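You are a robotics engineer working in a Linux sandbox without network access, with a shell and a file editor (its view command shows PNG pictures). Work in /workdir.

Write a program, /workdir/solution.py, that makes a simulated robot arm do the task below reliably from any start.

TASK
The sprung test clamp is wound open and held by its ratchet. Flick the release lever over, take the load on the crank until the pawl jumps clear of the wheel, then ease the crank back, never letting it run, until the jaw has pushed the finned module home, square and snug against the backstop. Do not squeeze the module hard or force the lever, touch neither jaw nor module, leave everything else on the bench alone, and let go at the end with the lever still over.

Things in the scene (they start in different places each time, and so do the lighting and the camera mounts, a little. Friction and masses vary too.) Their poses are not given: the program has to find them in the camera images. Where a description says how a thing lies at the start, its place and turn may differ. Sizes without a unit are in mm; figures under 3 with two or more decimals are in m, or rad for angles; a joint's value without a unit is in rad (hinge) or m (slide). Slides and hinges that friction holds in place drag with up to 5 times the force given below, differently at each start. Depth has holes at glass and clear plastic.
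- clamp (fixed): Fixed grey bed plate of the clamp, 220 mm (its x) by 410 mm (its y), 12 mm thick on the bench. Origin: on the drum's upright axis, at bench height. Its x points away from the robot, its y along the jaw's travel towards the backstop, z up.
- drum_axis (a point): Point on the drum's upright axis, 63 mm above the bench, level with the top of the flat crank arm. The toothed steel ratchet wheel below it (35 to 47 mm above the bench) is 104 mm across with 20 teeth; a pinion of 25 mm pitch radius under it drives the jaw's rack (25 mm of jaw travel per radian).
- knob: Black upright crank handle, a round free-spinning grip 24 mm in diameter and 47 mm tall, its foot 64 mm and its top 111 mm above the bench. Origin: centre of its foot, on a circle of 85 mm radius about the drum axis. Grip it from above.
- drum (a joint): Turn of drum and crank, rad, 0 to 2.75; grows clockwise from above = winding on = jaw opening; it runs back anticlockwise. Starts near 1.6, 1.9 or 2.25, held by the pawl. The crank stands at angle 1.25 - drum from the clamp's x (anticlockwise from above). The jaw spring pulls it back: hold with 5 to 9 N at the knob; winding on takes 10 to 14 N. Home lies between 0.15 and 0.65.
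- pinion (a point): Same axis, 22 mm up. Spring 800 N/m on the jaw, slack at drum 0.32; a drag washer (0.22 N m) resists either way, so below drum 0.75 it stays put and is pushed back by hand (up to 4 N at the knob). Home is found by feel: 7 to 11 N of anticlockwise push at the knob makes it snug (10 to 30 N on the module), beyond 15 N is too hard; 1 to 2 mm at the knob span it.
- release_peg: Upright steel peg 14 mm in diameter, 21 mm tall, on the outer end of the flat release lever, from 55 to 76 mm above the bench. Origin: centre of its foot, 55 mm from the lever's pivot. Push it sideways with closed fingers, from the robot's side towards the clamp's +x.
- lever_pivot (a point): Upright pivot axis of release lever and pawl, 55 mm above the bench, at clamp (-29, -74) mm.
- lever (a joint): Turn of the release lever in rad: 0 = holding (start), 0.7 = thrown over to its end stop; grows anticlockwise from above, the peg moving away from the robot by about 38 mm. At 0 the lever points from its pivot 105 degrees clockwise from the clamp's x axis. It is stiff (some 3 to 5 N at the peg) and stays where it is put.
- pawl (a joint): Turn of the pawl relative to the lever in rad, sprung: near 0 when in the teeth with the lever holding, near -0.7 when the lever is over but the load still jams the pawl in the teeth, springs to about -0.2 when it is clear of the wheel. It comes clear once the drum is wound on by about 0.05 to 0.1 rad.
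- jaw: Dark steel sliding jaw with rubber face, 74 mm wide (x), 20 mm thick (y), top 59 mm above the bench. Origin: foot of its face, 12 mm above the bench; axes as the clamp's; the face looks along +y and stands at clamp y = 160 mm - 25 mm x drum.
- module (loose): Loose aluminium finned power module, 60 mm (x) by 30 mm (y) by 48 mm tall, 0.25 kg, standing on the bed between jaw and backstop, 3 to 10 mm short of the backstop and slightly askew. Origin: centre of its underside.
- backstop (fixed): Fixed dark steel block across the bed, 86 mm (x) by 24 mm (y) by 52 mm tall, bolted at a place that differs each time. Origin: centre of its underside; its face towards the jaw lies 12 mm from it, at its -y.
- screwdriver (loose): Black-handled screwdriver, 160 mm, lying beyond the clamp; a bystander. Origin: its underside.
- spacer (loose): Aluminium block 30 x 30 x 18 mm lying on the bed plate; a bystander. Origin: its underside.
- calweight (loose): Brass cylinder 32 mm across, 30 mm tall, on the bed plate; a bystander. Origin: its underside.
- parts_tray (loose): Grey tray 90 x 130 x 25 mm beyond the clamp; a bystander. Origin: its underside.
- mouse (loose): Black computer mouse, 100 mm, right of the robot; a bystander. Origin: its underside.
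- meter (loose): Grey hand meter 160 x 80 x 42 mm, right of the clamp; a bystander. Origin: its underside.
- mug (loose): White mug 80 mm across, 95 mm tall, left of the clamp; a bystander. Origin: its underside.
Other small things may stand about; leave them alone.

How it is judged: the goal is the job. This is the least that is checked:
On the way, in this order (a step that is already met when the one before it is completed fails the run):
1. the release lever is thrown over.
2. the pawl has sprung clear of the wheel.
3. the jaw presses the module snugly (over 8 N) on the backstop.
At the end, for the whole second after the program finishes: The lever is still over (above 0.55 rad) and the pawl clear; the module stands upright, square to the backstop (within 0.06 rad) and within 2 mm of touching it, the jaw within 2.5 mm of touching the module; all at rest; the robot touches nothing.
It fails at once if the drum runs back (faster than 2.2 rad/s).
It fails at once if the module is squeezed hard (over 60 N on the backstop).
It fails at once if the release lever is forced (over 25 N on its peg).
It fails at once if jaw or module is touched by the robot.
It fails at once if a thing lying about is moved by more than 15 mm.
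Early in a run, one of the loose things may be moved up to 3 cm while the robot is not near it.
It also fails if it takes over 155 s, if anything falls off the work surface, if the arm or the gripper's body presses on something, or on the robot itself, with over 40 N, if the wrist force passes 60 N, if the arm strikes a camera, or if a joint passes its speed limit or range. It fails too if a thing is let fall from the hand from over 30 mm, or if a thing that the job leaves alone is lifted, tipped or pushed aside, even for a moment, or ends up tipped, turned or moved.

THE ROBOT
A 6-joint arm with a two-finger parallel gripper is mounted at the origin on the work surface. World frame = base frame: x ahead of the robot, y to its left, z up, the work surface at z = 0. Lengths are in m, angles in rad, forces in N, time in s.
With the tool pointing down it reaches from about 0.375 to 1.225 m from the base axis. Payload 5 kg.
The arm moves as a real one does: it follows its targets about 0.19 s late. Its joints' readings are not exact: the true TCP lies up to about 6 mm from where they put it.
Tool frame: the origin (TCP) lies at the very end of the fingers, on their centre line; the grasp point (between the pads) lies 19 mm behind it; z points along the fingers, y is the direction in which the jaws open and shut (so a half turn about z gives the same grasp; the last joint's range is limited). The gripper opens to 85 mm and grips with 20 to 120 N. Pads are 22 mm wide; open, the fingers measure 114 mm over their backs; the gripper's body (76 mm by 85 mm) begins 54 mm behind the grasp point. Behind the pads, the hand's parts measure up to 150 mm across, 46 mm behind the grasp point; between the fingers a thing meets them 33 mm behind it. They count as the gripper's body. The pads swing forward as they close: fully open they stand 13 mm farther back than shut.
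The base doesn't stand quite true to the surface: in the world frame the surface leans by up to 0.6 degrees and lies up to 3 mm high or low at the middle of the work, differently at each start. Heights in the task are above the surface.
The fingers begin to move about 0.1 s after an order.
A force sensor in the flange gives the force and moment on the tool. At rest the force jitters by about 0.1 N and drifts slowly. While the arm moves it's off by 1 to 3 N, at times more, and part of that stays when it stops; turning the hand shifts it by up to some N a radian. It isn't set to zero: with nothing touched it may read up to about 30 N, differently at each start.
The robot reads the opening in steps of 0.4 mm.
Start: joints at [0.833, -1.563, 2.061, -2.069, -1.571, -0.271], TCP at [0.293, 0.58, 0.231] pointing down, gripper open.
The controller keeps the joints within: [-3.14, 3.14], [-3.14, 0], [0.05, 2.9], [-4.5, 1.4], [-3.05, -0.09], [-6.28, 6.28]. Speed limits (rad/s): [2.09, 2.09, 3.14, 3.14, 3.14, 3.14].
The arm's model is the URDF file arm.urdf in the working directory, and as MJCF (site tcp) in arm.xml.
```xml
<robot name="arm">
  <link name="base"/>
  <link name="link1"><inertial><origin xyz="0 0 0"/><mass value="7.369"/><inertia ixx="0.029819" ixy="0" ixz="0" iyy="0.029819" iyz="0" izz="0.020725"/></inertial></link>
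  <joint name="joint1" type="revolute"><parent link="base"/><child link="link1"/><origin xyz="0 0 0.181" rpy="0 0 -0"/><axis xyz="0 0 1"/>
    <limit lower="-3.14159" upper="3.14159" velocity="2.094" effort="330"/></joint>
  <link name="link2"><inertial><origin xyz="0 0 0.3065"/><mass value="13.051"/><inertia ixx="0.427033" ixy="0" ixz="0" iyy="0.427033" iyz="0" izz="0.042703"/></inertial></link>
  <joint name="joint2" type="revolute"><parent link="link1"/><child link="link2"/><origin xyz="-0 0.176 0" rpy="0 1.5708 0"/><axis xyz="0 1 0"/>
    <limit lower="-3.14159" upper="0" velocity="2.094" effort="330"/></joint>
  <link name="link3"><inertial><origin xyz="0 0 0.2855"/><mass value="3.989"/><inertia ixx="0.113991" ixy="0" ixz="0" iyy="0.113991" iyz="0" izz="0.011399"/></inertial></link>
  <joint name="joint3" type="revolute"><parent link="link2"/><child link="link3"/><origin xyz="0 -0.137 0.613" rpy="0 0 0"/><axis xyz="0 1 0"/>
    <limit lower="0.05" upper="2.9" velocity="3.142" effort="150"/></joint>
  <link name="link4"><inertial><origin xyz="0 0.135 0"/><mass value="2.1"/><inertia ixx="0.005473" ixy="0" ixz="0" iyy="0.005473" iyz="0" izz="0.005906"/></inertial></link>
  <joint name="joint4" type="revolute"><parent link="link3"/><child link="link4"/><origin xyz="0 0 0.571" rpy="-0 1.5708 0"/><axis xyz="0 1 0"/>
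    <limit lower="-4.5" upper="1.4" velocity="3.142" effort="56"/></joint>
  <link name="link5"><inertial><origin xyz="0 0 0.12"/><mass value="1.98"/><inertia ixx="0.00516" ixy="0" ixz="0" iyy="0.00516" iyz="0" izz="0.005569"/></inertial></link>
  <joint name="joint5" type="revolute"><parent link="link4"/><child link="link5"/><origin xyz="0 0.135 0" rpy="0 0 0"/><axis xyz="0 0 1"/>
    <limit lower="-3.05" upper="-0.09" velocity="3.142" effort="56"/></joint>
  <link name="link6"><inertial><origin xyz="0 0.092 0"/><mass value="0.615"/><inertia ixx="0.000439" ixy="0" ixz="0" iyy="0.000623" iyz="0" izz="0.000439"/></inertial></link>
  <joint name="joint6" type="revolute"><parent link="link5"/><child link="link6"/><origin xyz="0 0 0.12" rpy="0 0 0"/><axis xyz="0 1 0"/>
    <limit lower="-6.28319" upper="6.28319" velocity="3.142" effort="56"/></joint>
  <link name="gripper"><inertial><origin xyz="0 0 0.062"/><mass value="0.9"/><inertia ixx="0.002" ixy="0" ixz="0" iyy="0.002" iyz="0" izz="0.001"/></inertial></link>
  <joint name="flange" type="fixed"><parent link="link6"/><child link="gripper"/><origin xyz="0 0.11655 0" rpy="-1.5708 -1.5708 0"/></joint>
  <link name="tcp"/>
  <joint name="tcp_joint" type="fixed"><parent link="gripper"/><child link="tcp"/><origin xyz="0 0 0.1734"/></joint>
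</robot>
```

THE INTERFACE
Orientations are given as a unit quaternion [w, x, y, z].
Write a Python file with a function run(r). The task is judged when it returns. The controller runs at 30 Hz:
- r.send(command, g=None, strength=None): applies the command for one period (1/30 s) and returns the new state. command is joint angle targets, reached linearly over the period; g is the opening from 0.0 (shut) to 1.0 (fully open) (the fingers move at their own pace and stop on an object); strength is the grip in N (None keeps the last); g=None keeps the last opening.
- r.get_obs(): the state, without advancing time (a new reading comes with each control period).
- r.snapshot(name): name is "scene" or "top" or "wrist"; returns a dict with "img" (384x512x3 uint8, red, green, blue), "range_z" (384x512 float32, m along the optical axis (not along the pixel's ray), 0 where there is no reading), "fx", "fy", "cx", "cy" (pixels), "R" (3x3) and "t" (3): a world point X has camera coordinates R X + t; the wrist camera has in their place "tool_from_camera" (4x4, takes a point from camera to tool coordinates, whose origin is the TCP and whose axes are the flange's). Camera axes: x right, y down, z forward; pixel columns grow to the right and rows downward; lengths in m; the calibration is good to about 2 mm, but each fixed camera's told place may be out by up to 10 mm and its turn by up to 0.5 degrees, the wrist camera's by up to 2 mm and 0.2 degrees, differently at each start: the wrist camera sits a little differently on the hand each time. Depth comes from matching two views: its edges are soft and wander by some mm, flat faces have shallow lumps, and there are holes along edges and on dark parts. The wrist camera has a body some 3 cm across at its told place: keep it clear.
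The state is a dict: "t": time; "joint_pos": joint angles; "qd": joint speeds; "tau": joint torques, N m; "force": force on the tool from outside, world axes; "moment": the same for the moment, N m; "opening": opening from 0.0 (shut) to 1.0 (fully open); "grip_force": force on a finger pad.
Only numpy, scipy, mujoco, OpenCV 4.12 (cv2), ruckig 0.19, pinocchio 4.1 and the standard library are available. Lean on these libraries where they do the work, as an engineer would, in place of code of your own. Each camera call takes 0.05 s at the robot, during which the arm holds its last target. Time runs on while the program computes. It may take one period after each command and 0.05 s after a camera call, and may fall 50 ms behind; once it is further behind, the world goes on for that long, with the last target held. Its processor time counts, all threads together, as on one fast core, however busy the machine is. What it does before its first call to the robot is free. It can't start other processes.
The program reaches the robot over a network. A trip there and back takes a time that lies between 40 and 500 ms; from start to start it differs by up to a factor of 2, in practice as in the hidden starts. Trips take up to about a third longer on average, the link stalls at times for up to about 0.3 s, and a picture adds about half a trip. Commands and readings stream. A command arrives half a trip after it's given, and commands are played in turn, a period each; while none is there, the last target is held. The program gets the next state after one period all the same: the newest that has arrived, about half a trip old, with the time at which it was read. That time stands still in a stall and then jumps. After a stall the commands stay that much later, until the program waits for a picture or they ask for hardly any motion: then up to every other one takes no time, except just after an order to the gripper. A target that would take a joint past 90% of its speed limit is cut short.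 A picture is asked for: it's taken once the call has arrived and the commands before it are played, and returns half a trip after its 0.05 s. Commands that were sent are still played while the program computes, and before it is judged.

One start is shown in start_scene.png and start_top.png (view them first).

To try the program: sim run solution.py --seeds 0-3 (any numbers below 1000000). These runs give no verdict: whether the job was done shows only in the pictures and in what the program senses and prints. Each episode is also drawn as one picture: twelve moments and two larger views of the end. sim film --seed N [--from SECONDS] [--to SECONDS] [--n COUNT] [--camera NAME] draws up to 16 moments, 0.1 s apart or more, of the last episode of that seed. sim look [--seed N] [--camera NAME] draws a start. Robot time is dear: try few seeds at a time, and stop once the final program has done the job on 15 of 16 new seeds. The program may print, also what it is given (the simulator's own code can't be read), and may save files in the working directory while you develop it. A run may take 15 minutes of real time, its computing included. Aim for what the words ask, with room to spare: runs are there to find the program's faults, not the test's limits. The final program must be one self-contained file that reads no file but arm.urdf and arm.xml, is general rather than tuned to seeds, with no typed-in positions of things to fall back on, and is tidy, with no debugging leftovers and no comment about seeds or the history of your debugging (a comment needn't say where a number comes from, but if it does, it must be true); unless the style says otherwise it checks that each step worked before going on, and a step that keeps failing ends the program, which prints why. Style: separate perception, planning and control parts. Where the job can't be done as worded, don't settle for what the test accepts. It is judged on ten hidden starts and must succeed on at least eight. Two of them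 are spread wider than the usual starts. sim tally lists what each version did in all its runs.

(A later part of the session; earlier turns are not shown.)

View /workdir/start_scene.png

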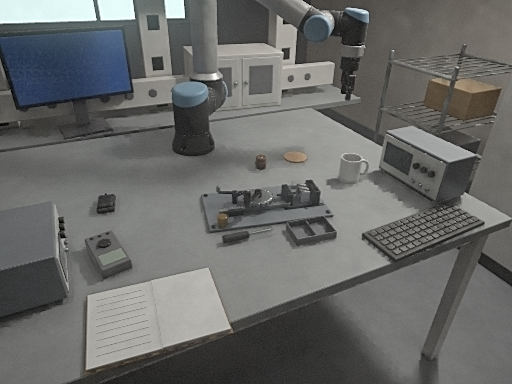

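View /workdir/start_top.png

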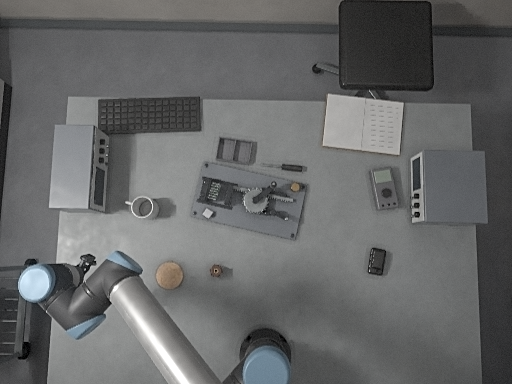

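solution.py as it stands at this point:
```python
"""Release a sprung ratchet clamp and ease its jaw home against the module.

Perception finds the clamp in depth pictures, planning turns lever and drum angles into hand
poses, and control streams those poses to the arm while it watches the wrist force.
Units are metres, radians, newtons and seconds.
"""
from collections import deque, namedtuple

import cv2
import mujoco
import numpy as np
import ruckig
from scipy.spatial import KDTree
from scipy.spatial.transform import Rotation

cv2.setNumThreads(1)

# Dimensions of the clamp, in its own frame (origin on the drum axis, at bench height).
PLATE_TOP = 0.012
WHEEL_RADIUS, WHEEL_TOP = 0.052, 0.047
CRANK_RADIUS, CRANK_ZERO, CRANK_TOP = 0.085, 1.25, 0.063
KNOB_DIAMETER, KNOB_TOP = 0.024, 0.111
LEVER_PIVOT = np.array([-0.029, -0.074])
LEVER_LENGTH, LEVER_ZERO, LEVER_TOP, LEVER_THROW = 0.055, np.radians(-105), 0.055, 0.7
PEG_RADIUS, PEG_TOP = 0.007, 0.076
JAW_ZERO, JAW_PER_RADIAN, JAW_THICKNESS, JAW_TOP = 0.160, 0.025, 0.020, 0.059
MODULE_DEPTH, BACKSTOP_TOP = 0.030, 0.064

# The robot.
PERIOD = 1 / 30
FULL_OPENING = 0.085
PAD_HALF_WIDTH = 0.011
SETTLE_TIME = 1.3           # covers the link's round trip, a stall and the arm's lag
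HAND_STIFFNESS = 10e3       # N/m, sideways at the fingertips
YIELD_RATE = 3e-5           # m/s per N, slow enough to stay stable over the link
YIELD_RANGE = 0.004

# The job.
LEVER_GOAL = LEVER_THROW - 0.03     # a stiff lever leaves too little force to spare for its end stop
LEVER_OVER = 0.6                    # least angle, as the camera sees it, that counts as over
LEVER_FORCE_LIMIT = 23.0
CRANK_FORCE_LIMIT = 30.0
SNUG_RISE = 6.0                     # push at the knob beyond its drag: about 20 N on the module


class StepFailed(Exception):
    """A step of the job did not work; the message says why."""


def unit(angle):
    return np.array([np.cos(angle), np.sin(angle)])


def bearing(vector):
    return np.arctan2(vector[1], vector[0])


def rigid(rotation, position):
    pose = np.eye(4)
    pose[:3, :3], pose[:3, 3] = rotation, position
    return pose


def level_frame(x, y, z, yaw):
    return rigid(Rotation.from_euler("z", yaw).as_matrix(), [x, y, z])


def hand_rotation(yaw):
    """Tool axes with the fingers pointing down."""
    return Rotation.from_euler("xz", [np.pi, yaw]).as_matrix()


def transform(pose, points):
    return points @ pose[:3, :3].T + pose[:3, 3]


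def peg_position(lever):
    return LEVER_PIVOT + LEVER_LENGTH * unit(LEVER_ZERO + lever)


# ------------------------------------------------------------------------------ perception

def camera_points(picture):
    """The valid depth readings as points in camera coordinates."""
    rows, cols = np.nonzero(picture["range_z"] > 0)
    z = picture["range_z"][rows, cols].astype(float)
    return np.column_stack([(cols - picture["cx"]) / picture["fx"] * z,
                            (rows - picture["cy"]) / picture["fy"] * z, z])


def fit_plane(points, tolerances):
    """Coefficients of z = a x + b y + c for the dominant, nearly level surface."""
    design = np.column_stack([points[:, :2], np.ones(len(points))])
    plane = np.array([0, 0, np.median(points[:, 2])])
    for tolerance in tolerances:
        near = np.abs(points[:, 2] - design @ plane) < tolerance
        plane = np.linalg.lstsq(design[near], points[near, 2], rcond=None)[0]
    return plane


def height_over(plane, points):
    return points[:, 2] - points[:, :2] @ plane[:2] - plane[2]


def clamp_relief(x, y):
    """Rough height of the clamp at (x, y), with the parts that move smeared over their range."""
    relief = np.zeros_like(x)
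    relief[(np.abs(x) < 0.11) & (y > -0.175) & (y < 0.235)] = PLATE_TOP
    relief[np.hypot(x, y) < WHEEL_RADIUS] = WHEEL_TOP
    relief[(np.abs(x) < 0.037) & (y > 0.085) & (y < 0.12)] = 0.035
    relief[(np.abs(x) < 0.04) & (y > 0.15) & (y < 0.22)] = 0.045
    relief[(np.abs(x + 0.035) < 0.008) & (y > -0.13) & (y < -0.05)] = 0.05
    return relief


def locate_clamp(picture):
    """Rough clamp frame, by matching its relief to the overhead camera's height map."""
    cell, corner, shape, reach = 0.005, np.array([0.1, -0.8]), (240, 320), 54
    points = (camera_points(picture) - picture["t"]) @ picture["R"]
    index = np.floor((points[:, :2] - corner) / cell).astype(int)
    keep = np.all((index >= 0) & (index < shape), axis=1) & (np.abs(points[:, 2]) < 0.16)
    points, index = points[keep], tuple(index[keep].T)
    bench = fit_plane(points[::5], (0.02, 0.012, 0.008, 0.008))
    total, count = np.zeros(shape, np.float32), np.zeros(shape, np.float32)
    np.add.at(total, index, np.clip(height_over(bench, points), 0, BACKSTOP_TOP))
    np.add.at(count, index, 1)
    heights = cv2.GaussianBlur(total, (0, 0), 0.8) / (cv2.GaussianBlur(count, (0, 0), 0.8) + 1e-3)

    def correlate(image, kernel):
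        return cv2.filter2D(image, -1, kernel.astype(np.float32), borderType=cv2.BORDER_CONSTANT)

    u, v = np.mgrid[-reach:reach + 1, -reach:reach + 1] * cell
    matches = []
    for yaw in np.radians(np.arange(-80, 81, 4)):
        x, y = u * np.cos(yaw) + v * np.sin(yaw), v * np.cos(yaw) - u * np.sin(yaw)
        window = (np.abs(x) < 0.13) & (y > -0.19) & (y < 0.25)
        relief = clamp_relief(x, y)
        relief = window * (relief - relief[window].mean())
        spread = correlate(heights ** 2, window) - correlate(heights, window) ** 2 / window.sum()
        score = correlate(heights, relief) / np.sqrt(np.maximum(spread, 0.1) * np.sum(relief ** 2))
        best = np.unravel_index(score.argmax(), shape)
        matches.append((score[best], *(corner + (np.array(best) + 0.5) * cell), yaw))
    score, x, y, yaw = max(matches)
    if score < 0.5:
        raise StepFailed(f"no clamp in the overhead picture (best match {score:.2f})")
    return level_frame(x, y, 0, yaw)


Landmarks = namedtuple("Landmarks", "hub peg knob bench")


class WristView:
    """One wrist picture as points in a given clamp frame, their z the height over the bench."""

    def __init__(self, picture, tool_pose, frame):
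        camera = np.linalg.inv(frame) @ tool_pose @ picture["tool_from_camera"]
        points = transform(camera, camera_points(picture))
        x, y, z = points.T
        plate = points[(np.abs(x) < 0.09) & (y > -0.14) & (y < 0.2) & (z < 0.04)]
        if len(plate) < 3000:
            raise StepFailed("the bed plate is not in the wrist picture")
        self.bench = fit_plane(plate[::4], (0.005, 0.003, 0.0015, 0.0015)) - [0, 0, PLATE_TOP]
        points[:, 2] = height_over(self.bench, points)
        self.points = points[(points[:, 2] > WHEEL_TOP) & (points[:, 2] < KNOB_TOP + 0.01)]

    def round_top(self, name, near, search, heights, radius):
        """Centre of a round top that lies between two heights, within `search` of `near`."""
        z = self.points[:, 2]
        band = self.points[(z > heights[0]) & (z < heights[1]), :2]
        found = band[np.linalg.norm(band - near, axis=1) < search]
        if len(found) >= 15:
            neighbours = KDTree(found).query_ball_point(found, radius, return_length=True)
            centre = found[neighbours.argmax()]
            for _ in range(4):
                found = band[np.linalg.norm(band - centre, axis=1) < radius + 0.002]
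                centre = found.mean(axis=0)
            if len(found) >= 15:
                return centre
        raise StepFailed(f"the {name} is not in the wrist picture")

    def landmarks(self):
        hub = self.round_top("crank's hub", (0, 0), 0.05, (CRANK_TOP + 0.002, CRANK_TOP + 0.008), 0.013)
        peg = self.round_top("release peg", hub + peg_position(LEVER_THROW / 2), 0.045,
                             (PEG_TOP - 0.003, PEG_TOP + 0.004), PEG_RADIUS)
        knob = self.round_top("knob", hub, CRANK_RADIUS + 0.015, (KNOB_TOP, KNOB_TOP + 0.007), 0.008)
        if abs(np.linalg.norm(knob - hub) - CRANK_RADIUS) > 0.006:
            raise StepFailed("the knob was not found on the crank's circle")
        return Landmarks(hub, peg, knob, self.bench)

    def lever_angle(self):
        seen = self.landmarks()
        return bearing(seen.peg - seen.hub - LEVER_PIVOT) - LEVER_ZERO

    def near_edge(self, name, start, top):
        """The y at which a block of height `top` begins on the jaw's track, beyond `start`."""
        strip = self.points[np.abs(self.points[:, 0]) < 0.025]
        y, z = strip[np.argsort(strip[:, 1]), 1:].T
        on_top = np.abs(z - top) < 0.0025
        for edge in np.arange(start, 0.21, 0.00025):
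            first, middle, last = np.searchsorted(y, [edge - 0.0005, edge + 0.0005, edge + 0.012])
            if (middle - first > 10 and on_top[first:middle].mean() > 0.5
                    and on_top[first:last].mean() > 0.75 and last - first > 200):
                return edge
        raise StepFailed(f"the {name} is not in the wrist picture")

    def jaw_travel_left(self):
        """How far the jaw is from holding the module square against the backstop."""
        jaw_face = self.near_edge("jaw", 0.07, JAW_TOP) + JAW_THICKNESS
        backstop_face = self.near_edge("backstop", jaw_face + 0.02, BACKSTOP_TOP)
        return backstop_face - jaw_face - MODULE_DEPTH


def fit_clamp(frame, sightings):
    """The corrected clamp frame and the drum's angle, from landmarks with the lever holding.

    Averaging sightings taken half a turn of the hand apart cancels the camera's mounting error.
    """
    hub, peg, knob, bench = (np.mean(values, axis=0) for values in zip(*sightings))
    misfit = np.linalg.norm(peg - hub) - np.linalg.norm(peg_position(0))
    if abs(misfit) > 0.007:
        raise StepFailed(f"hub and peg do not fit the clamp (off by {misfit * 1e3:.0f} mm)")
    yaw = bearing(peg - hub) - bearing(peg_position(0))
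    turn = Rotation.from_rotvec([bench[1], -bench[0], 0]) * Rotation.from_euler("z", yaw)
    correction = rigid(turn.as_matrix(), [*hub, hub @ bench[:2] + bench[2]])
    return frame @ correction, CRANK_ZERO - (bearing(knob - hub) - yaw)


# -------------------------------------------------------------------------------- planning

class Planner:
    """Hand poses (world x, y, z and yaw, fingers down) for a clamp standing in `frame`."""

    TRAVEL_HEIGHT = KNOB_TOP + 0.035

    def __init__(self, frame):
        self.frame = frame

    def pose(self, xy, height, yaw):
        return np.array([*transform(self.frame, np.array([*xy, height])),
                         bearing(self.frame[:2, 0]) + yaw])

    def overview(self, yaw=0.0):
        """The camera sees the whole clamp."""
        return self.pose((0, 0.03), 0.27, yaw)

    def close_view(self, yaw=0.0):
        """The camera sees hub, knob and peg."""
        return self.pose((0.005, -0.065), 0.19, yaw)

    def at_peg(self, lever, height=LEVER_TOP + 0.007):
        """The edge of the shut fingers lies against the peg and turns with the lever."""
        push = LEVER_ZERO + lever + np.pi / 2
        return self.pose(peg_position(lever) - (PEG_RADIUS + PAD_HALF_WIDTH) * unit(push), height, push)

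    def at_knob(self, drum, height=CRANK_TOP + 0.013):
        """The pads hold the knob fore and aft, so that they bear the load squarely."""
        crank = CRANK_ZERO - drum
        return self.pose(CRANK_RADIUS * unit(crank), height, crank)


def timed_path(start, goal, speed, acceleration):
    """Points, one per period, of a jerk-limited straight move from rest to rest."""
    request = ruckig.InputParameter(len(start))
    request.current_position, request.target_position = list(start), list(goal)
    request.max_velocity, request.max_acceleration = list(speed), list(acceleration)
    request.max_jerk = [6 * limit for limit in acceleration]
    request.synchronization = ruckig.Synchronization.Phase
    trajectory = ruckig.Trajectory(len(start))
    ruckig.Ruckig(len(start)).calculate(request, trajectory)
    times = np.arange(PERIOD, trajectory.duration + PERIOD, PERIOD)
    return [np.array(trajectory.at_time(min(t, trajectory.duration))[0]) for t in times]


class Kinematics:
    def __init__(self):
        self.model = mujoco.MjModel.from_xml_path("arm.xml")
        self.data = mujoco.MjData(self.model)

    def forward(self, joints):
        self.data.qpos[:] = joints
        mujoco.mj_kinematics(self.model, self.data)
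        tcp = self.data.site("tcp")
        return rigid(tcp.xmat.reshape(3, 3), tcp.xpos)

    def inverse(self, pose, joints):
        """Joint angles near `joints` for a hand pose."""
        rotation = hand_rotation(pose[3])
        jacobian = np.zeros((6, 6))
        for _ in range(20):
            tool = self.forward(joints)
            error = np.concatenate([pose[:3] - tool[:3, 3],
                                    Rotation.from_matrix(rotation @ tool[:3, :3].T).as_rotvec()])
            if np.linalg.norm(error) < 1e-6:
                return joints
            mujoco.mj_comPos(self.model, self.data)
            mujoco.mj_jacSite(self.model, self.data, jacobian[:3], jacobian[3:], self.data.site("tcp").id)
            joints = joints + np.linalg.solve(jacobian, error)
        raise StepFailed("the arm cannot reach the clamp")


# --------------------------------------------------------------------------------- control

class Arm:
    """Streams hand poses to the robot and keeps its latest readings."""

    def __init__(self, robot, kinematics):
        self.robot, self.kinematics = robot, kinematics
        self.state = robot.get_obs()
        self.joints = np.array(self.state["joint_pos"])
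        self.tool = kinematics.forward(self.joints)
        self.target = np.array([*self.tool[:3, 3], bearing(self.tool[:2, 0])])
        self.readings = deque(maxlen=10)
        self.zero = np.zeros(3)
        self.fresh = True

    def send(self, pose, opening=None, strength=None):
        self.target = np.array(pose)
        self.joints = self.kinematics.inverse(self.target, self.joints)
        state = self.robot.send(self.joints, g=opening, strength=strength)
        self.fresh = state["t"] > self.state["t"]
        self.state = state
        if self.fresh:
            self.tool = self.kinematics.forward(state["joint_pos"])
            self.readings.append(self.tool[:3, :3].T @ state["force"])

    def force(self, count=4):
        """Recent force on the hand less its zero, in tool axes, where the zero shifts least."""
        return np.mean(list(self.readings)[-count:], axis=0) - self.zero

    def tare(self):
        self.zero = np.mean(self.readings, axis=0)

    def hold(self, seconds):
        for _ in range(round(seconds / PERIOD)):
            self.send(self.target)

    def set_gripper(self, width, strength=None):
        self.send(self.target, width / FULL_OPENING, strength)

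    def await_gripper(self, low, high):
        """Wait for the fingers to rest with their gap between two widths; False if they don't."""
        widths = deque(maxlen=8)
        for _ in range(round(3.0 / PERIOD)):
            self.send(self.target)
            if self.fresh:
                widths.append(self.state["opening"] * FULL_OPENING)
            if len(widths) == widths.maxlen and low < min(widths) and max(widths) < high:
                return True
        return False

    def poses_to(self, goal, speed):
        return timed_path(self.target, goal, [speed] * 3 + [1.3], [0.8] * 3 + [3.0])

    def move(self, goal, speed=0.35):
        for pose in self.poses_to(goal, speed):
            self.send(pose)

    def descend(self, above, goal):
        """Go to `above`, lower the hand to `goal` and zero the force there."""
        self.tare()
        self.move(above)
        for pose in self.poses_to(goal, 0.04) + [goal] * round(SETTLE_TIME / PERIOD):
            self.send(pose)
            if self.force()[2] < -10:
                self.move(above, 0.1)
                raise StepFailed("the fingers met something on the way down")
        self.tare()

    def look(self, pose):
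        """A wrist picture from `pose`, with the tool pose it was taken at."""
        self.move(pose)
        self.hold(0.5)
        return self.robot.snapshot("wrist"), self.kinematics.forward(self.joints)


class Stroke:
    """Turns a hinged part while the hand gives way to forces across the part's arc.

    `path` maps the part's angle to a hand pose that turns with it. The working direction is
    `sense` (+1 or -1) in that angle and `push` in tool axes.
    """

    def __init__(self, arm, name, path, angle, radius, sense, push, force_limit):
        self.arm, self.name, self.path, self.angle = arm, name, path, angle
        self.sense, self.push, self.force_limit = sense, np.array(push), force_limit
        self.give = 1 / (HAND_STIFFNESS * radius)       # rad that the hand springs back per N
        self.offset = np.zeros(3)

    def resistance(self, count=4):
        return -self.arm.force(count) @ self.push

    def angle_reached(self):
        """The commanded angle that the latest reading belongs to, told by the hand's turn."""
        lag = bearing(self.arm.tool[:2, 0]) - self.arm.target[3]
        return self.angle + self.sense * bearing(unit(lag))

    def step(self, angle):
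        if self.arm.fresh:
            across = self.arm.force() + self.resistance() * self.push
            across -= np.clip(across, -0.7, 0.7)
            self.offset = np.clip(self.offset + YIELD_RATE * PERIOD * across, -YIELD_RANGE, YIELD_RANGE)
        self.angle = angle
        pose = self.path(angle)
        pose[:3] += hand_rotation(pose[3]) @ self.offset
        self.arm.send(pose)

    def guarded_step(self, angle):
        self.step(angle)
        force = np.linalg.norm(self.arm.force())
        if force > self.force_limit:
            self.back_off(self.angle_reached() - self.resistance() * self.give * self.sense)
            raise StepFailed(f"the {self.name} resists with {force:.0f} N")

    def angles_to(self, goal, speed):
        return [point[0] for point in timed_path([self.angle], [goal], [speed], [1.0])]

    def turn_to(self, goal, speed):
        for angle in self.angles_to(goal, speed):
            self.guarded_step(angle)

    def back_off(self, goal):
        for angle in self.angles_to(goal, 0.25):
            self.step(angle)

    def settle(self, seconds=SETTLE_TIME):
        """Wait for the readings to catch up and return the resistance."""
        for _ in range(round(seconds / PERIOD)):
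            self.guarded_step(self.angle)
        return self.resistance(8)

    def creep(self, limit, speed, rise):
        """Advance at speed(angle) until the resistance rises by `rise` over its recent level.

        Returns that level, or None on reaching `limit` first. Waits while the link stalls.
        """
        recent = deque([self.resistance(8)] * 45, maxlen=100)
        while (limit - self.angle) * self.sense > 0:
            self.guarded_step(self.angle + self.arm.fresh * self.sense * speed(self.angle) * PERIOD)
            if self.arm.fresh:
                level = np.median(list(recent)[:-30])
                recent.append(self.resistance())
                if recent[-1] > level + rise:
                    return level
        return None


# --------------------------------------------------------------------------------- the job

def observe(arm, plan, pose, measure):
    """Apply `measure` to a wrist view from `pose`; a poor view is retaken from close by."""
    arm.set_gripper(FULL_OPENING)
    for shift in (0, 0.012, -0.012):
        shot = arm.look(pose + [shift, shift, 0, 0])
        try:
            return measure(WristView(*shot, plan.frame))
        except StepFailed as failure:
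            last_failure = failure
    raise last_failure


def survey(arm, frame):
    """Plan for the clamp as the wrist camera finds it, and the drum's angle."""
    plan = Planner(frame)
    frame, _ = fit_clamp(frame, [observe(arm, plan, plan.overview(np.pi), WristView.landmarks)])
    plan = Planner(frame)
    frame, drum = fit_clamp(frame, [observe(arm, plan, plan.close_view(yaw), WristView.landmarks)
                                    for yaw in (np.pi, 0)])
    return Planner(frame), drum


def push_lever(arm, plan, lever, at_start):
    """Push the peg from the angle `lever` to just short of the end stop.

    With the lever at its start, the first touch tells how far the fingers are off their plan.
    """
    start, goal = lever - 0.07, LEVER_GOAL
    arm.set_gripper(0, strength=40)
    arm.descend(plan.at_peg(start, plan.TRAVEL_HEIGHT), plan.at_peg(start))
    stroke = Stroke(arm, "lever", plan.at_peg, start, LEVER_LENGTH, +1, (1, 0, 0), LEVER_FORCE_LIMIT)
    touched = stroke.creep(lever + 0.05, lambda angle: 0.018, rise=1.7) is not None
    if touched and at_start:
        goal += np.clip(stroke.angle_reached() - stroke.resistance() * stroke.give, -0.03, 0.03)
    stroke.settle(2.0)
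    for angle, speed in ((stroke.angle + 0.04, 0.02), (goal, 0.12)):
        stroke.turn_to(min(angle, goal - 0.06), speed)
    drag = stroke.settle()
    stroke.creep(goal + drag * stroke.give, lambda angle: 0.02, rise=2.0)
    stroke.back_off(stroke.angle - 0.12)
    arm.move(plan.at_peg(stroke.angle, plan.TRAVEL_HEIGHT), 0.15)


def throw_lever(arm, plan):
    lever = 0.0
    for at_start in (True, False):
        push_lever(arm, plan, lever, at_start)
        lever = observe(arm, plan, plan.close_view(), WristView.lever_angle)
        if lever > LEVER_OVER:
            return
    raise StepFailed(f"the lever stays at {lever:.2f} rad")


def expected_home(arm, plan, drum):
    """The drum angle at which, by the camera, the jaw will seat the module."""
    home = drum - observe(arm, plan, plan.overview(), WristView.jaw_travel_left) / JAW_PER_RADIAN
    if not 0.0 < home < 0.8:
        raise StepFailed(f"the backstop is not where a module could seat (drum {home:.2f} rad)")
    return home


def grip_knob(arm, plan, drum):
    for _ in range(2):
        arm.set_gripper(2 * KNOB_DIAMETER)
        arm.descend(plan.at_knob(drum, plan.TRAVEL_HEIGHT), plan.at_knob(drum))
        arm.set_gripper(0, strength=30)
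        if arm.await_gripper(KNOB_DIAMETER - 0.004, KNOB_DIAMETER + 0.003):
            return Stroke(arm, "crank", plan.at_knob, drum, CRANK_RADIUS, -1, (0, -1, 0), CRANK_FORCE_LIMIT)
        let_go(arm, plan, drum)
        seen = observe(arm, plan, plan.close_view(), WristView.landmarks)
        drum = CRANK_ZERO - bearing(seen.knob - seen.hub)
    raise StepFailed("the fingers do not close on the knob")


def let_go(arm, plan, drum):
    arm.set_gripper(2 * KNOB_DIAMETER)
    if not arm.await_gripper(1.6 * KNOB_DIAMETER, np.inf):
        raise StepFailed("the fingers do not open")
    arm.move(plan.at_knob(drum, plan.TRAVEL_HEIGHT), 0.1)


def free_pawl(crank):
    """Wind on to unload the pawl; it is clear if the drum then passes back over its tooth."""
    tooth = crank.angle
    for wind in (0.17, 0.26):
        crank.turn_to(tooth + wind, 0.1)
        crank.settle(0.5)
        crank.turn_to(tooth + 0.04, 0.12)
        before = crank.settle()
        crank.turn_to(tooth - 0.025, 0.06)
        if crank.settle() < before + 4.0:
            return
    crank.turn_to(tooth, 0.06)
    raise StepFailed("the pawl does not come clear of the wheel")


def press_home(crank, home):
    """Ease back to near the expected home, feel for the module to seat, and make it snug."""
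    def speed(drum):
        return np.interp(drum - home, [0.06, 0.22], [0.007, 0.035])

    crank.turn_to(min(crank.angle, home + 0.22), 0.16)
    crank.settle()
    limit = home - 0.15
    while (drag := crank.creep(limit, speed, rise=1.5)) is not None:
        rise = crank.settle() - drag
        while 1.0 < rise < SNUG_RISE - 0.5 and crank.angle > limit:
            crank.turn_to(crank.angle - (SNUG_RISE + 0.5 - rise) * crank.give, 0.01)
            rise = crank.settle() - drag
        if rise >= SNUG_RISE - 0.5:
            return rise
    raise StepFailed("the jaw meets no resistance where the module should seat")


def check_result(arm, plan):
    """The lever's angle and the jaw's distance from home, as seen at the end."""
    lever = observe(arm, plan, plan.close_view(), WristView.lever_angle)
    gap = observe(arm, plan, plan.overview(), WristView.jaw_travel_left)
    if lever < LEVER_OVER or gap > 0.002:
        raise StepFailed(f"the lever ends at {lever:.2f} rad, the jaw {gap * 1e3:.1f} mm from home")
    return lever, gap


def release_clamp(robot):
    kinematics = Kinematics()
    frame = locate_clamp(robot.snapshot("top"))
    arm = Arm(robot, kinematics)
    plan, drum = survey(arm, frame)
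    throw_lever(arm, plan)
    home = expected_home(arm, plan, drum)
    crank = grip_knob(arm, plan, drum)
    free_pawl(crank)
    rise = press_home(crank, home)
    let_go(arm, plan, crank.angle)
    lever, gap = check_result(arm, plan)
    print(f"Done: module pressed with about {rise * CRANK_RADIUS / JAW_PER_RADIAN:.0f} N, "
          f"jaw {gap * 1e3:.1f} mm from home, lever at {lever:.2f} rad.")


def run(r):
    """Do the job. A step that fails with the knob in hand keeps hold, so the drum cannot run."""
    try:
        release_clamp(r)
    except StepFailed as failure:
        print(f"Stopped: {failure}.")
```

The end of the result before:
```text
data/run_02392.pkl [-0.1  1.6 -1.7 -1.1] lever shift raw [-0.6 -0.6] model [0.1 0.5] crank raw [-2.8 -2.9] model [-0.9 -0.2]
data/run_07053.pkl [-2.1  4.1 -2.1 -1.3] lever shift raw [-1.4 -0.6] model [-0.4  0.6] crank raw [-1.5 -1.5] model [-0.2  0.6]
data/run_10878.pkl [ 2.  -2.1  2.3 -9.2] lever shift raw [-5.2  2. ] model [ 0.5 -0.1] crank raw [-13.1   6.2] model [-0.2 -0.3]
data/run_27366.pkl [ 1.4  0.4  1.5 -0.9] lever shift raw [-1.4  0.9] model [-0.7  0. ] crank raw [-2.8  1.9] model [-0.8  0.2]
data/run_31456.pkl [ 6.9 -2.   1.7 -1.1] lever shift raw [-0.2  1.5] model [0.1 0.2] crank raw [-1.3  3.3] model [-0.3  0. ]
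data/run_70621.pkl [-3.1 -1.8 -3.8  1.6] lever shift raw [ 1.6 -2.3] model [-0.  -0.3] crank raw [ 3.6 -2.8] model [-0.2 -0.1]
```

```bash
cd /workdir; python3 - <<'E'
s=open('solution.py').read()
def rep(a,b):
    global s
    assert s.count(a)==1,a
    s=s.replace(a,b)
def between(a,b,new):
    global s
    i=s.index(a);j=s.index(b,i);s=s[:i]+new+s[j:]
rep('''        self.readings = deque(maxlen=10)
        self.zero = np.zeros(3)
''','''        self.readings = []                  # (tool rotation, force in world axes)
        self.world_bias = np.zeros(3)
        self.tool_bias = np.zeros(3)
''')
rep('''self.readings.append(self.tool[:3, :3].T @ state["force"])''','''self.readings.append((self.tool[:3, :3], np.array(state["force"])))''')
between("    def force(self","    def hold(",'''    def force(self, count=4):
        """Force on the hand in tool axes, averaged over the last `count` readings."""
        forces = [rotation.T @ (force - self.world_bias) for rotation, force in self.readings[-count:]]
        return np.mean(forces, axis=0) - self.tool_bias

    def tare(self):
        self.tool_bias += self.force(10)

    def calibrate_force(self):
        """Split the sensor's bias into a part that turns with the hand and a part that doesn't.

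        Up to now the hand must have touched nothing, and must have turned widely.
        """
        design = np.vstack([np.hstack([rotation[:2, :2], np.eye(2)]) for rotation, _ in self.readings])
        forces = np.concatenate([force[:2] for _, force in self.readings])
        self.world_bias[:2] = np.linalg.lstsq(design, forces, rcond=None)[0][2:]

''')
rep('''    plan, drum = survey(arm, frame)
''','''    plan, drum = survey(arm, frame)
    arm.calibrate_force()
''')
rep('''        self.fresh = True
''','''        self.fresh = True                   # False while the link stalls and the state repeats
''')
rep('''    def step(self, angle):
''','''    def step(self, angle):
        """Command `angle` for one period, shifted by what the hand has given way so far."""
''')
rep('''    def guarded_step(self, angle):
''','''    def guarded_step(self, angle):
        """A step that eases off and gives up when the force is too great."""
''')
rep('''feel for the module to seat, and make it snug."""''','''feel for the module to seat, and make it snug.

    Returns the push at the knob beyond the crank's drag. A rise that fades again is no seating.
    """''')
open('solution.py','w').write(s)
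E
cat solution.py
```

```text
"""Release a sprung ratchet clamp and ease its jaw home against the module.

Perception finds the clamp in depth pictures, planning turns lever and drum angles into hand
poses, and control streams those poses to the arm while it watches the wrist force.
Units are metres, radians, newtons and seconds.
"""
from collections import deque, namedtuple

import cv2
import mujoco
import numpy as np
import ruckig
from scipy.spatial import KDTree
from scipy.spatial.transform import Rotation

cv2.setNumThreads(1)

# Dimensions of the clamp, in its own frame (origin on the drum axis, at bench height).
PLATE_TOP = 0.012
WHEEL_RADIUS, WHEEL_TOP = 0.052, 0.047
CRANK_RADIUS, CRANK_ZERO, CRANK_TOP = 0.085, 1.25, 0.063
KNOB_DIAMETER, KNOB_TOP = 0.024, 0.111
LEVER_PIVOT = np.array([-0.029, -0.074])
LEVER_LENGTH, LEVER_ZERO, LEVER_TOP, LEVER_THROW = 0.055, np.radians(-105), 0.055, 0.7
PEG_RADIUS, PEG_TOP = 0.007, 0.076
JAW_ZERO, JAW_PER_RADIAN, JAW_THICKNESS, JAW_TOP = 0.160, 0.025, 0.020, 0.059
MODULE_DEPTH, BACKSTOP_TOP = 0.030, 0.064

# The robot.
PERIOD = 1 / 30
FULL_OPENING = 0.085
PAD_HALF_WIDTH = 0.011
SETTLE_TIME = 1.3           # covers the link's round trip, a stall and the arm's lag
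HAND_STIFFNESS = 10e3       # N/m, sideways at the fingertips
YIELD_RATE = 3e-5           # m/s per N, slow enough to stay stable over the link
YIELD_RANGE = 0.004

# The job.
LEVER_GOAL = LEVER_THROW - 0.03     # a stiff lever leaves too little force to spare for its end stop
LEVER_OVER = 0.6                    # least angle, as the camera sees it, that counts as over
LEVER_FORCE_LIMIT = 23.0
CRANK_FORCE_LIMIT = 30.0
SNUG_RISE = 6.0                     # push at the knob beyond its drag: about 20 N on the module


class StepFailed(Exception):
    """A step of the job did not work; the message says why."""


def unit(angle):
    return np.array([np.cos(angle), np.sin(angle)])


def bearing(vector):
    return np.arctan2(vector[1], vector[0])


def rigid(rotation, position):
    pose = np.eye(4)
    pose[:3, :3], pose[:3, 3] = rotation, position
    return pose


def level_frame(x, y, z, yaw):
    return rigid(Rotation.from_euler("z", yaw).as_matrix(), [x, y, z])


def hand_rotation(yaw):
    """Tool axes with the fingers pointing down."""
    return Rotation.from_euler("xz", [np.pi, yaw]).as_matrix()


def transform(pose, points):
    return points @ pose[:3, :3].T + pose[:3, 3]


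def peg_position(lever):
    return LEVER_PIVOT + LEVER_LENGTH * unit(LEVER_ZERO + lever)


# ------------------------------------------------------------------------------ perception

def camera_points(picture):
    """The valid depth readings as points in camera coordinates."""
    rows, cols = np.nonzero(picture["range_z"] > 0)
    z = picture["range_z"][rows, cols].astype(float)
    return np.column_stack([(cols - picture["cx"]) / picture["fx"] * z,
                            (rows - picture["cy"]) / picture["fy"] * z, z])


def fit_plane(points, tolerances):
    """Coefficients of z = a x + b y + c for the dominant, nearly level surface."""
    design = np.column_stack([points[:, :2], np.ones(len(points))])
    plane = np.array([0, 0, np.median(points[:, 2])])
    for tolerance in tolerances:
        near = np.abs(points[:, 2] - design @ plane) < tolerance
        plane = np.linalg.lstsq(design[near], points[near, 2], rcond=None)[0]
    return plane


def height_over(plane, points):
    return points[:, 2] - points[:, :2] @ plane[:2] - plane[2]


def clamp_relief(x, y):
    """Rough height of the clamp at (x, y), with the parts that move smeared over their range."""
    relief = np.zeros_like(x)
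    relief[(np.abs(x) < 0.11) & (y > -0.175) & (y < 0.235)] = PLATE_TOP
    relief[np.hypot(x, y) < WHEEL_RADIUS] = WHEEL_TOP
    relief[(np.abs(x) < 0.037) & (y > 0.085) & (y < 0.12)] = 0.035
    relief[(np.abs(x) < 0.04) & (y > 0.15) & (y < 0.22)] = 0.045
    relief[(np.abs(x + 0.035) < 0.008) & (y > -0.13) & (y < -0.05)] = 0.05
    return relief


def locate_clamp(picture):
    """Rough clamp frame, by matching its relief to the overhead camera's height map."""
    cell, corner, shape, reach = 0.005, np.array([0.1, -0.8]), (240, 320), 54
    points = (camera_points(picture) - picture["t"]) @ picture["R"]
    index = np.floor((points[:, :2] - corner) / cell).astype(int)
    keep = np.all((index >= 0) & (index < shape), axis=1) & (np.abs(points[:, 2]) < 0.16)
    points, index = points[keep], tuple(index[keep].T)
    bench = fit_plane(points[::5], (0.02, 0.012, 0.008, 0.008))
    total, count = np.zeros(shape, np.float32), np.zeros(shape, np.float32)
    np.add.at(total, index, np.clip(height_over(bench, points), 0, BACKSTOP_TOP))
    np.add.at(count, index, 1)
    heights = cv2.GaussianBlur(total, (0, 0), 0.8) / (cv2.GaussianBlur(count, (0, 0), 0.8) + 1e-3)

    def correlate(image, kernel):
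        return cv2.filter2D(image, -1, kernel.astype(np.float32), borderType=cv2.BORDER_CONSTANT)

    u, v = np.mgrid[-reach:reach + 1, -reach:reach + 1] * cell
    matches = []
    for yaw in np.radians(np.arange(-80, 81, 4)):
        x, y = u * np.cos(yaw) + v * np.sin(yaw), v * np.cos(yaw) - u * np.sin(yaw)
        window = (np.abs(x) < 0.13) & (y > -0.19) & (y < 0.25)
        relief = clamp_relief(x, y)
        relief = window * (relief - relief[window].mean())
        spread = correlate(heights ** 2, window) - correlate(heights, window) ** 2 / window.sum()
        score = correlate(heights, relief) / np.sqrt(np.maximum(spread, 0.1) * np.sum(relief ** 2))
        best = np.unravel_index(score.argmax(), shape)
        matches.append((score[best], *(corner + (np.array(best) + 0.5) * cell), yaw))
    score, x, y, yaw = max(matches)
    if score < 0.5:
        raise StepFailed(f"no clamp in the overhead picture (best match {score:.2f})")
    return level_frame(x, y, 0, yaw)


Landmarks = namedtuple("Landmarks", "hub peg knob bench")


class WristView:
    """One wrist picture as points in a given clamp frame, their z the height over the bench."""

    def __init__(self, picture, tool_pose, frame):
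        camera = np.linalg.inv(frame) @ tool_pose @ picture["tool_from_camera"]
        points = transform(camera, camera_points(picture))
        x, y, z = points.T
        plate = points[(np.abs(x) < 0.09) & (y > -0.14) & (y < 0.2) & (z < 0.04)]
        if len(plate) < 3000:
            raise StepFailed("the bed plate is not in the wrist picture")
        self.bench = fit_plane(plate[::4], (0.005, 0.003, 0.0015, 0.0015)) - [0, 0, PLATE_TOP]
        points[:, 2] = height_over(self.bench, points)
        self.points = points[(points[:, 2] > WHEEL_TOP) & (points[:, 2] < KNOB_TOP + 0.01)]

    def round_top(self, name, near, search, heights, radius):
        """Centre of a round top that lies between two heights, within `search` of `near`."""
        z = self.points[:, 2]
        band = self.points[(z > heights[0]) & (z < heights[1]), :2]
        found = band[np.linalg.norm(band - near, axis=1) < search]
        if len(found) >= 15:
            neighbours = KDTree(found).query_ball_point(found, radius, return_length=True)
            centre = found[neighbours.argmax()]
            for _ in range(4):
                found = band[np.linalg.norm(band - centre, axis=1) < radius + 0.002]
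                centre = found.mean(axis=0)
            if len(found) >= 15:
                return centre
        raise StepFailed(f"the {name} is not in the wrist picture")

    def landmarks(self):
        hub = self.round_top("crank's hub", (0, 0), 0.05, (CRANK_TOP + 0.002, CRANK_TOP + 0.008), 0.013)
        peg = self.round_top("release peg", hub + peg_position(LEVER_THROW / 2), 0.045,
                             (PEG_TOP - 0.003, PEG_TOP + 0.004), PEG_RADIUS)
        knob = self.round_top("knob", hub, CRANK_RADIUS + 0.015, (KNOB_TOP, KNOB_TOP + 0.007), 0.008)
        if abs(np.linalg.norm(knob - hub) - CRANK_RADIUS) > 0.006:
            raise StepFailed("the knob was not found on the crank's circle")
        return Landmarks(hub, peg, knob, self.bench)

    def lever_angle(self):
        seen = self.landmarks()
        return bearing(seen.peg - seen.hub - LEVER_PIVOT) - LEVER_ZERO

    def near_edge(self, name, start, top):
        """The y at which a block of height `top` begins on the jaw's track, beyond `start`."""
        strip = self.points[np.abs(self.points[:, 0]) < 0.025]
        y, z = strip[np.argsort(strip[:, 1]), 1:].T
        on_top = np.abs(z - top) < 0.0025
        for edge in np.arange(start, 0.21, 0.00025):
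            first, middle, last = np.searchsorted(y, [edge - 0.0005, edge + 0.0005, edge + 0.012])
            if (middle - first > 10 and on_top[first:middle].mean() > 0.5
                    and on_top[first:last].mean() > 0.75 and last - first > 200):
                return edge
        raise StepFailed(f"the {name} is not in the wrist picture")

    def jaw_travel_left(self):
        """How far the jaw is from holding the module square against the backstop."""
        jaw_face = self.near_edge("jaw", 0.07, JAW_TOP) + JAW_THICKNESS
        backstop_face = self.near_edge("backstop", jaw_face + 0.02, BACKSTOP_TOP)
        return backstop_face - jaw_face - MODULE_DEPTH


def fit_clamp(frame, sightings):
    """The corrected clamp frame and the drum's angle, from landmarks with the lever holding.

    Averaging sightings taken half a turn of the hand apart cancels the camera's mounting error.
    """
    hub, peg, knob, bench = (np.mean(values, axis=0) for values in zip(*sightings))
    misfit = np.linalg.norm(peg - hub) - np.linalg.norm(peg_position(0))
    if abs(misfit) > 0.007:
        raise StepFailed(f"hub and peg do not fit the clamp (off by {misfit * 1e3:.0f} mm)")
    yaw = bearing(peg - hub) - bearing(peg_position(0))
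    turn = Rotation.from_rotvec([bench[1], -bench[0], 0]) * Rotation.from_euler("z", yaw)
    correction = rigid(turn.as_matrix(), [*hub, hub @ bench[:2] + bench[2]])
    return frame @ correction, CRANK_ZERO - (bearing(knob - hub) - yaw)


# -------------------------------------------------------------------------------- planning

class Planner:
    """Hand poses (world x, y, z and yaw, fingers down) for a clamp standing in `frame`."""

    TRAVEL_HEIGHT = KNOB_TOP + 0.035

    def __init__(self, frame):
        self.frame = frame

    def pose(self, xy, height, yaw):
        return np.array([*transform(self.frame, np.array([*xy, height])),
                         bearing(self.frame[:2, 0]) + yaw])

    def overview(self, yaw=0.0):
        """The camera sees the whole clamp."""
        return self.pose((0, 0.03), 0.27, yaw)

    def close_view(self, yaw=0.0):
        """The camera sees hub, knob and peg."""
        return self.pose((0.005, -0.065), 0.19, yaw)

    def at_peg(self, lever, height=LEVER_TOP + 0.007):
        """The edge of the shut fingers lies against the peg and turns with the lever."""
        push = LEVER_ZERO + lever + np.pi / 2
        return self.pose(peg_position(lever) - (PEG_RADIUS + PAD_HALF_WIDTH) * unit(push), height, push)

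    def at_knob(self, drum, height=CRANK_TOP + 0.013):
        """The pads hold the knob fore and aft, so that they bear the load squarely."""
        crank = CRANK_ZERO - drum
        return self.pose(CRANK_RADIUS * unit(crank), height, crank)


def timed_path(start, goal, speed, acceleration):
    """Points, one per period, of a jerk-limited straight move from rest to rest."""
    request = ruckig.InputParameter(len(start))
    request.current_position, request.target_position = list(start), list(goal)
    request.max_velocity, request.max_acceleration = list(speed), list(acceleration)
    request.max_jerk = [6 * limit for limit in acceleration]
    request.synchronization = ruckig.Synchronization.Phase
    trajectory = ruckig.Trajectory(len(start))
    ruckig.Ruckig(len(start)).calculate(request, trajectory)
    times = np.arange(PERIOD, trajectory.duration + PERIOD, PERIOD)
    return [np.array(trajectory.at_time(min(t, trajectory.duration))[0]) for t in times]


class Kinematics:
    def __init__(self):
        self.model = mujoco.MjModel.from_xml_path("arm.xml")
        self.data = mujoco.MjData(self.model)

    def forward(self, joints):
        self.data.qpos[:] = joints
        mujoco.mj_kinematics(self.model, self.data)
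        tcp = self.data.site("tcp")
        return rigid(tcp.xmat.reshape(3, 3), tcp.xpos)

    def inverse(self, pose, joints):
        """Joint angles near `joints` for a hand pose."""
        rotation = hand_rotation(pose[3])
        jacobian = np.zeros((6, 6))
        for _ in range(20):
            tool = self.forward(joints)
            error = np.concatenate([pose[:3] - tool[:3, 3],
                                    Rotation.from_matrix(rotation @ tool[:3, :3].T).as_rotvec()])
            if np.linalg.norm(error) < 1e-6:
                return joints
            mujoco.mj_comPos(self.model, self.data)
            mujoco.mj_jacSite(self.model, self.data, jacobian[:3], jacobian[3:], self.data.site("tcp").id)
            joints = joints + np.linalg.solve(jacobian, error)
        raise StepFailed("the arm cannot reach the clamp")


# --------------------------------------------------------------------------------- control

class Arm:
    """Streams hand poses to the robot and keeps its latest readings."""

    def __init__(self, robot, kinematics):
        self.robot, self.kinematics = robot, kinematics
        self.state = robot.get_obs()
        self.joints = np.array(self.state["joint_pos"])
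        self.tool = kinematics.forward(self.joints)
        self.target = np.array([*self.tool[:3, 3], bearing(self.tool[:2, 0])])
        self.readings = []                  # (tool rotation, force in world axes)
        self.world_bias = np.zeros(3)
        self.tool_bias = np.zeros(3)
        self.fresh = True                   # False while the link stalls and the state repeats

    def send(self, pose, opening=None, strength=None):
        self.target = np.array(pose)
        self.joints = self.kinematics.inverse(self.target, self.joints)
        state = self.robot.send(self.joints, g=opening, strength=strength)
        self.fresh = state["t"] > self.state["t"]
        self.state = state
        if self.fresh:
            self.tool = self.kinematics.forward(state["joint_pos"])
            self.readings.append((self.tool[:3, :3], np.array(state["force"])))

    def force(self, count=4):
        """Force on the hand in tool axes, averaged over the last `count` readings."""
        forces = [rotation.T @ (force - self.world_bias) for rotation, force in self.readings[-count:]]
        return np.mean(forces, axis=0) - self.tool_bias

    def tare(self):
        self.tool_bias += self.force(10)

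    def calibrate_force(self):
        """Split the sensor's bias into a part that turns with the hand and a part that doesn't.

        Up to now the hand must have touched nothing, and must have turned widely.
        """
        design = np.vstack([np.hstack([rotation[:2, :2], np.eye(2)]) for rotation, _ in self.readings])
        forces = np.concatenate([force[:2] for _, force in self.readings])
        self.world_bias[:2] = np.linalg.lstsq(design, forces, rcond=None)[0][2:]

    def hold(self, seconds):
        for _ in range(round(seconds / PERIOD)):
            self.send(self.target)

    def set_gripper(self, width, strength=None):
        self.send(self.target, width / FULL_OPENING, strength)

    def await_gripper(self, low, high):
        """Wait for the fingers to rest with their gap between two widths; False if they don't."""
        widths = deque(maxlen=8)
        for _ in range(round(3.0 / PERIOD)):
            self.send(self.target)
            if self.fresh:
                widths.append(self.state["opening"] * FULL_OPENING)
            if len(widths) == widths.maxlen and low < min(widths) and max(widths) < high:
                return True
        return False

    def poses_to(self, goal, speed):
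        return timed_path(self.target, goal, [speed] * 3 + [1.3], [0.8] * 3 + [3.0])

    def move(self, goal, speed=0.35):
        for pose in self.poses_to(goal, speed):
            self.send(pose)

    def descend(self, above, goal):
        """Go to `above`, lower the hand to `goal` and zero the force there."""
        self.tare()
        self.move(above)
        for pose in self.poses_to(goal, 0.04) + [goal] * round(SETTLE_TIME / PERIOD):
            self.send(pose)
            if self.force()[2] < -10:
                self.move(above, 0.1)
                raise StepFailed("the fingers met something on the way down")
        self.tare()

    def look(self, pose):
        """A wrist picture from `pose`, with the tool pose it was taken at."""
        self.move(pose)
        self.hold(0.5)
        return self.robot.snapshot("wrist"), self.kinematics.forward(self.joints)


class Stroke:
    """Turns a hinged part while the hand gives way to forces across the part's arc.

    `path` maps the part's angle to a hand pose that turns with it. The working direction is
    `sense` (+1 or -1) in that angle and `push` in tool axes.
    """

    def __init__(self, arm, name, path, angle, radius, sense, push, force_limit):
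        self.arm, self.name, self.path, self.angle = arm, name, path, angle
        self.sense, self.push, self.force_limit = sense, np.array(push), force_limit
        self.give = 1 / (HAND_STIFFNESS * radius)       # rad that the hand springs back per N
        self.offset = np.zeros(3)

    def resistance(self, count=4):
        return -self.arm.force(count) @ self.push

    def angle_reached(self):
        """The commanded angle that the latest reading belongs to, told by the hand's turn."""
        lag = bearing(self.arm.tool[:2, 0]) - self.arm.target[3]
        return self.angle + self.sense * bearing(unit(lag))

    def step(self, angle):
        """Command `angle` for one period, shifted by what the hand has given way so far."""
        if self.arm.fresh:
            across = self.arm.force() + self.resistance() * self.push
            across -= np.clip(across, -0.7, 0.7)
            self.offset = np.clip(self.offset + YIELD_RATE * PERIOD * across, -YIELD_RANGE, YIELD_RANGE)
        self.angle = angle
        pose = self.path(angle)
        pose[:3] += hand_rotation(pose[3]) @ self.offset
        self.arm.send(pose)

    def guarded_step(self, angle):
        """A step that eases off and gives up when the force is too great."""
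        self.step(angle)
        force = np.linalg.norm(self.arm.force())
        if force > self.force_limit:
            self.back_off(self.angle_reached() - self.resistance() * self.give * self.sense)
            raise StepFailed(f"the {self.name} resists with {force:.0f} N")

    def angles_to(self, goal, speed):
        return [point[0] for point in timed_path([self.angle], [goal], [speed], [1.0])]

    def turn_to(self, goal, speed):
        for angle in self.angles_to(goal, speed):
            self.guarded_step(angle)

    def back_off(self, goal):
        for angle in self.angles_to(goal, 0.25):
            self.step(angle)

    def settle(self, seconds=SETTLE_TIME):
        """Wait for the readings to catch up and return the resistance."""
        for _ in range(round(seconds / PERIOD)):
            self.guarded_step(self.angle)
        return self.resistance(8)

    def creep(self, limit, speed, rise):
        """Advance at speed(angle) until the resistance rises by `rise` over its recent level.

        Returns that level, or None on reaching `limit` first. Waits while the link stalls.
        """
        recent = deque([self.resistance(8)] * 45, maxlen=100)
        while (limit - self.angle) * self.sense > 0:
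            self.guarded_step(self.angle + self.arm.fresh * self.sense * speed(self.angle) * PERIOD)
            if self.arm.fresh:
                level = np.median(list(recent)[:-30])
                recent.append(self.resistance())
                if recent[-1] > level + rise:
                    return level
        return None


# --------------------------------------------------------------------------------- the job

def observe(arm, plan, pose, measure):
    """Apply `measure` to a wrist view from `pose`; a poor view is retaken from close by."""
    arm.set_gripper(FULL_OPENING)
    for shift in (0, 0.012, -0.012):
        shot = arm.look(pose + [shift, shift, 0, 0])
        try:
            return measure(WristView(*shot, plan.frame))
        except StepFailed as failure:
            last_failure = failure
    raise last_failure


def survey(arm, frame):
    """Plan for the clamp as the wrist camera finds it, and the drum's angle."""
    plan = Planner(frame)
    frame, _ = fit_clamp(frame, [observe(arm, plan, plan.overview(np.pi), WristView.landmarks)])
    plan = Planner(frame)
    frame, drum = fit_clamp(frame, [observe(arm, plan, plan.close_view(yaw), WristView.landmarks)
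                                    for yaw in (np.pi, 0)])
    return Planner(frame), drum


def push_lever(arm, plan, lever, at_start):
    """Push the peg from the angle `lever` to just short of the end stop.

    With the lever at its start, the first touch tells how far the fingers are off their plan.
    """
    start, goal = lever - 0.07, LEVER_GOAL
    arm.set_gripper(0, strength=40)
    arm.descend(plan.at_peg(start, plan.TRAVEL_HEIGHT), plan.at_peg(start))
    stroke = Stroke(arm, "lever", plan.at_peg, start, LEVER_LENGTH, +1, (1, 0, 0), LEVER_FORCE_LIMIT)
    touched = stroke.creep(lever + 0.05, lambda angle: 0.018, rise=1.7) is not None
    if touched and at_start:
        goal += np.clip(stroke.angle_reached() - stroke.resistance() * stroke.give, -0.03, 0.03)
    stroke.settle(2.0)
    for angle, speed in ((stroke.angle + 0.04, 0.02), (goal, 0.12)):
        stroke.turn_to(min(angle, goal - 0.06), speed)
    drag = stroke.settle()
    stroke.creep(goal + drag * stroke.give, lambda angle: 0.02, rise=2.0)
    stroke.back_off(stroke.angle - 0.12)
    arm.move(plan.at_peg(stroke.angle, plan.TRAVEL_HEIGHT), 0.15)


def throw_lever(arm, plan):
    lever = 0.0
    for at_start in (True, False):
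        push_lever(arm, plan, lever, at_start)
        lever = observe(arm, plan, plan.close_view(), WristView.lever_angle)
        if lever > LEVER_OVER:
            return
    raise StepFailed(f"the lever stays at {lever:.2f} rad")


def expected_home(arm, plan, drum):
    """The drum angle at which, by the camera, the jaw will seat the module."""
    home = drum - observe(arm, plan, plan.overview(), WristView.jaw_travel_left) / JAW_PER_RADIAN
    if not 0.0 < home < 0.8:
        raise StepFailed(f"the backstop is not where a module could seat (drum {home:.2f} rad)")
    return home


def grip_knob(arm, plan, drum):
    for _ in range(2):
        arm.set_gripper(2 * KNOB_DIAMETER)
        arm.descend(plan.at_knob(drum, plan.TRAVEL_HEIGHT), plan.at_knob(drum))
        arm.set_gripper(0, strength=30)
        if arm.await_gripper(KNOB_DIAMETER - 0.004, KNOB_DIAMETER + 0.003):
            return Stroke(arm, "crank", plan.at_knob, drum, CRANK_RADIUS, -1, (0, -1, 0), CRANK_FORCE_LIMIT)
        let_go(arm, plan, drum)
        seen = observe(arm, plan, plan.close_view(), WristView.landmarks)
        drum = CRANK_ZERO - bearing(seen.knob - seen.hub)
    raise StepFailed("the fingers do not close on the knob")


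def let_go(arm, plan, drum):
    arm.set_gripper(2 * KNOB_DIAMETER)
    if not arm.await_gripper(1.6 * KNOB_DIAMETER, np.inf):
        raise StepFailed("the fingers do not open")
    arm.move(plan.at_knob(drum, plan.TRAVEL_HEIGHT), 0.1)


def free_pawl(crank):
    """Wind on to unload the pawl; it is clear if the drum then passes back over its tooth."""
    tooth = crank.angle
    for wind in (0.17, 0.26):
        crank.turn_to(tooth + wind, 0.1)
        crank.settle(0.5)
        crank.turn_to(tooth + 0.04, 0.12)
        before = crank.settle()
        crank.turn_to(tooth - 0.025, 0.06)
        if crank.settle() < before + 4.0:
            return
    crank.turn_to(tooth, 0.06)
    raise StepFailed("the pawl does not come clear of the wheel")


def press_home(crank, home):
    """Ease back to near the expected home, feel for the module to seat, and make it snug.

    Returns the push at the knob beyond the crank's drag. A rise that fades again is no seating.
    """
    def speed(drum):
        return np.interp(drum - home, [0.06, 0.22], [0.007, 0.035])

    crank.turn_to(min(crank.angle, home + 0.22), 0.16)
    crank.settle()
    limit = home - 0.15
    while (drag := crank.creep(limit, speed, rise=1.5)) is not None:
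        rise = crank.settle() - drag
        while 1.0 < rise < SNUG_RISE - 0.5 and crank.angle > limit:
            crank.turn_to(crank.angle - (SNUG_RISE + 0.5 - rise) * crank.give, 0.01)
            rise = crank.settle() - drag
        if rise >= SNUG_RISE - 0.5:
            return rise
    raise StepFailed("the jaw meets no resistance where the module should seat")


def check_result(arm, plan):
    """The lever's angle and the jaw's distance from home, as seen at the end."""
    lever = observe(arm, plan, plan.close_view(), WristView.lever_angle)
    gap = observe(arm, plan, plan.overview(), WristView.jaw_travel_left)
    if lever < LEVER_OVER or gap > 0.002:
        raise StepFailed(f"the lever ends at {lever:.2f} rad, the jaw {gap * 1e3:.1f} mm from home")
    return lever, gap


def release_clamp(robot):
    kinematics = Kinematics()
    frame = locate_clamp(robot.snapshot("top"))
    arm = Arm(robot, kinematics)
    plan, drum = survey(arm, frame)
    arm.calibrate_force()
    throw_lever(arm, plan)
    home = expected_home(arm, plan, drum)
    crank = grip_knob(arm, plan, drum)
    free_pawl(crank)
    rise = press_home(crank, home)
    let_go(arm, plan, crank.angle)
    lever, gap = check_result(arm, plan)
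    print(f"Done: module pressed with about {rise * CRANK_RADIUS / JAW_PER_RADIAN:.0f} N, "
          f"jaw {gap * 1e3:.1f} mm from home, lever at {lever:.2f} rad.")


def run(r):
    """Do the job. A step that fails with the knob in hand keeps hold, so the drum cannot run."""
    try:
        release_clamp(r)
    except StepFailed as failure:
        print(f"Stopped: {failure}.")
```

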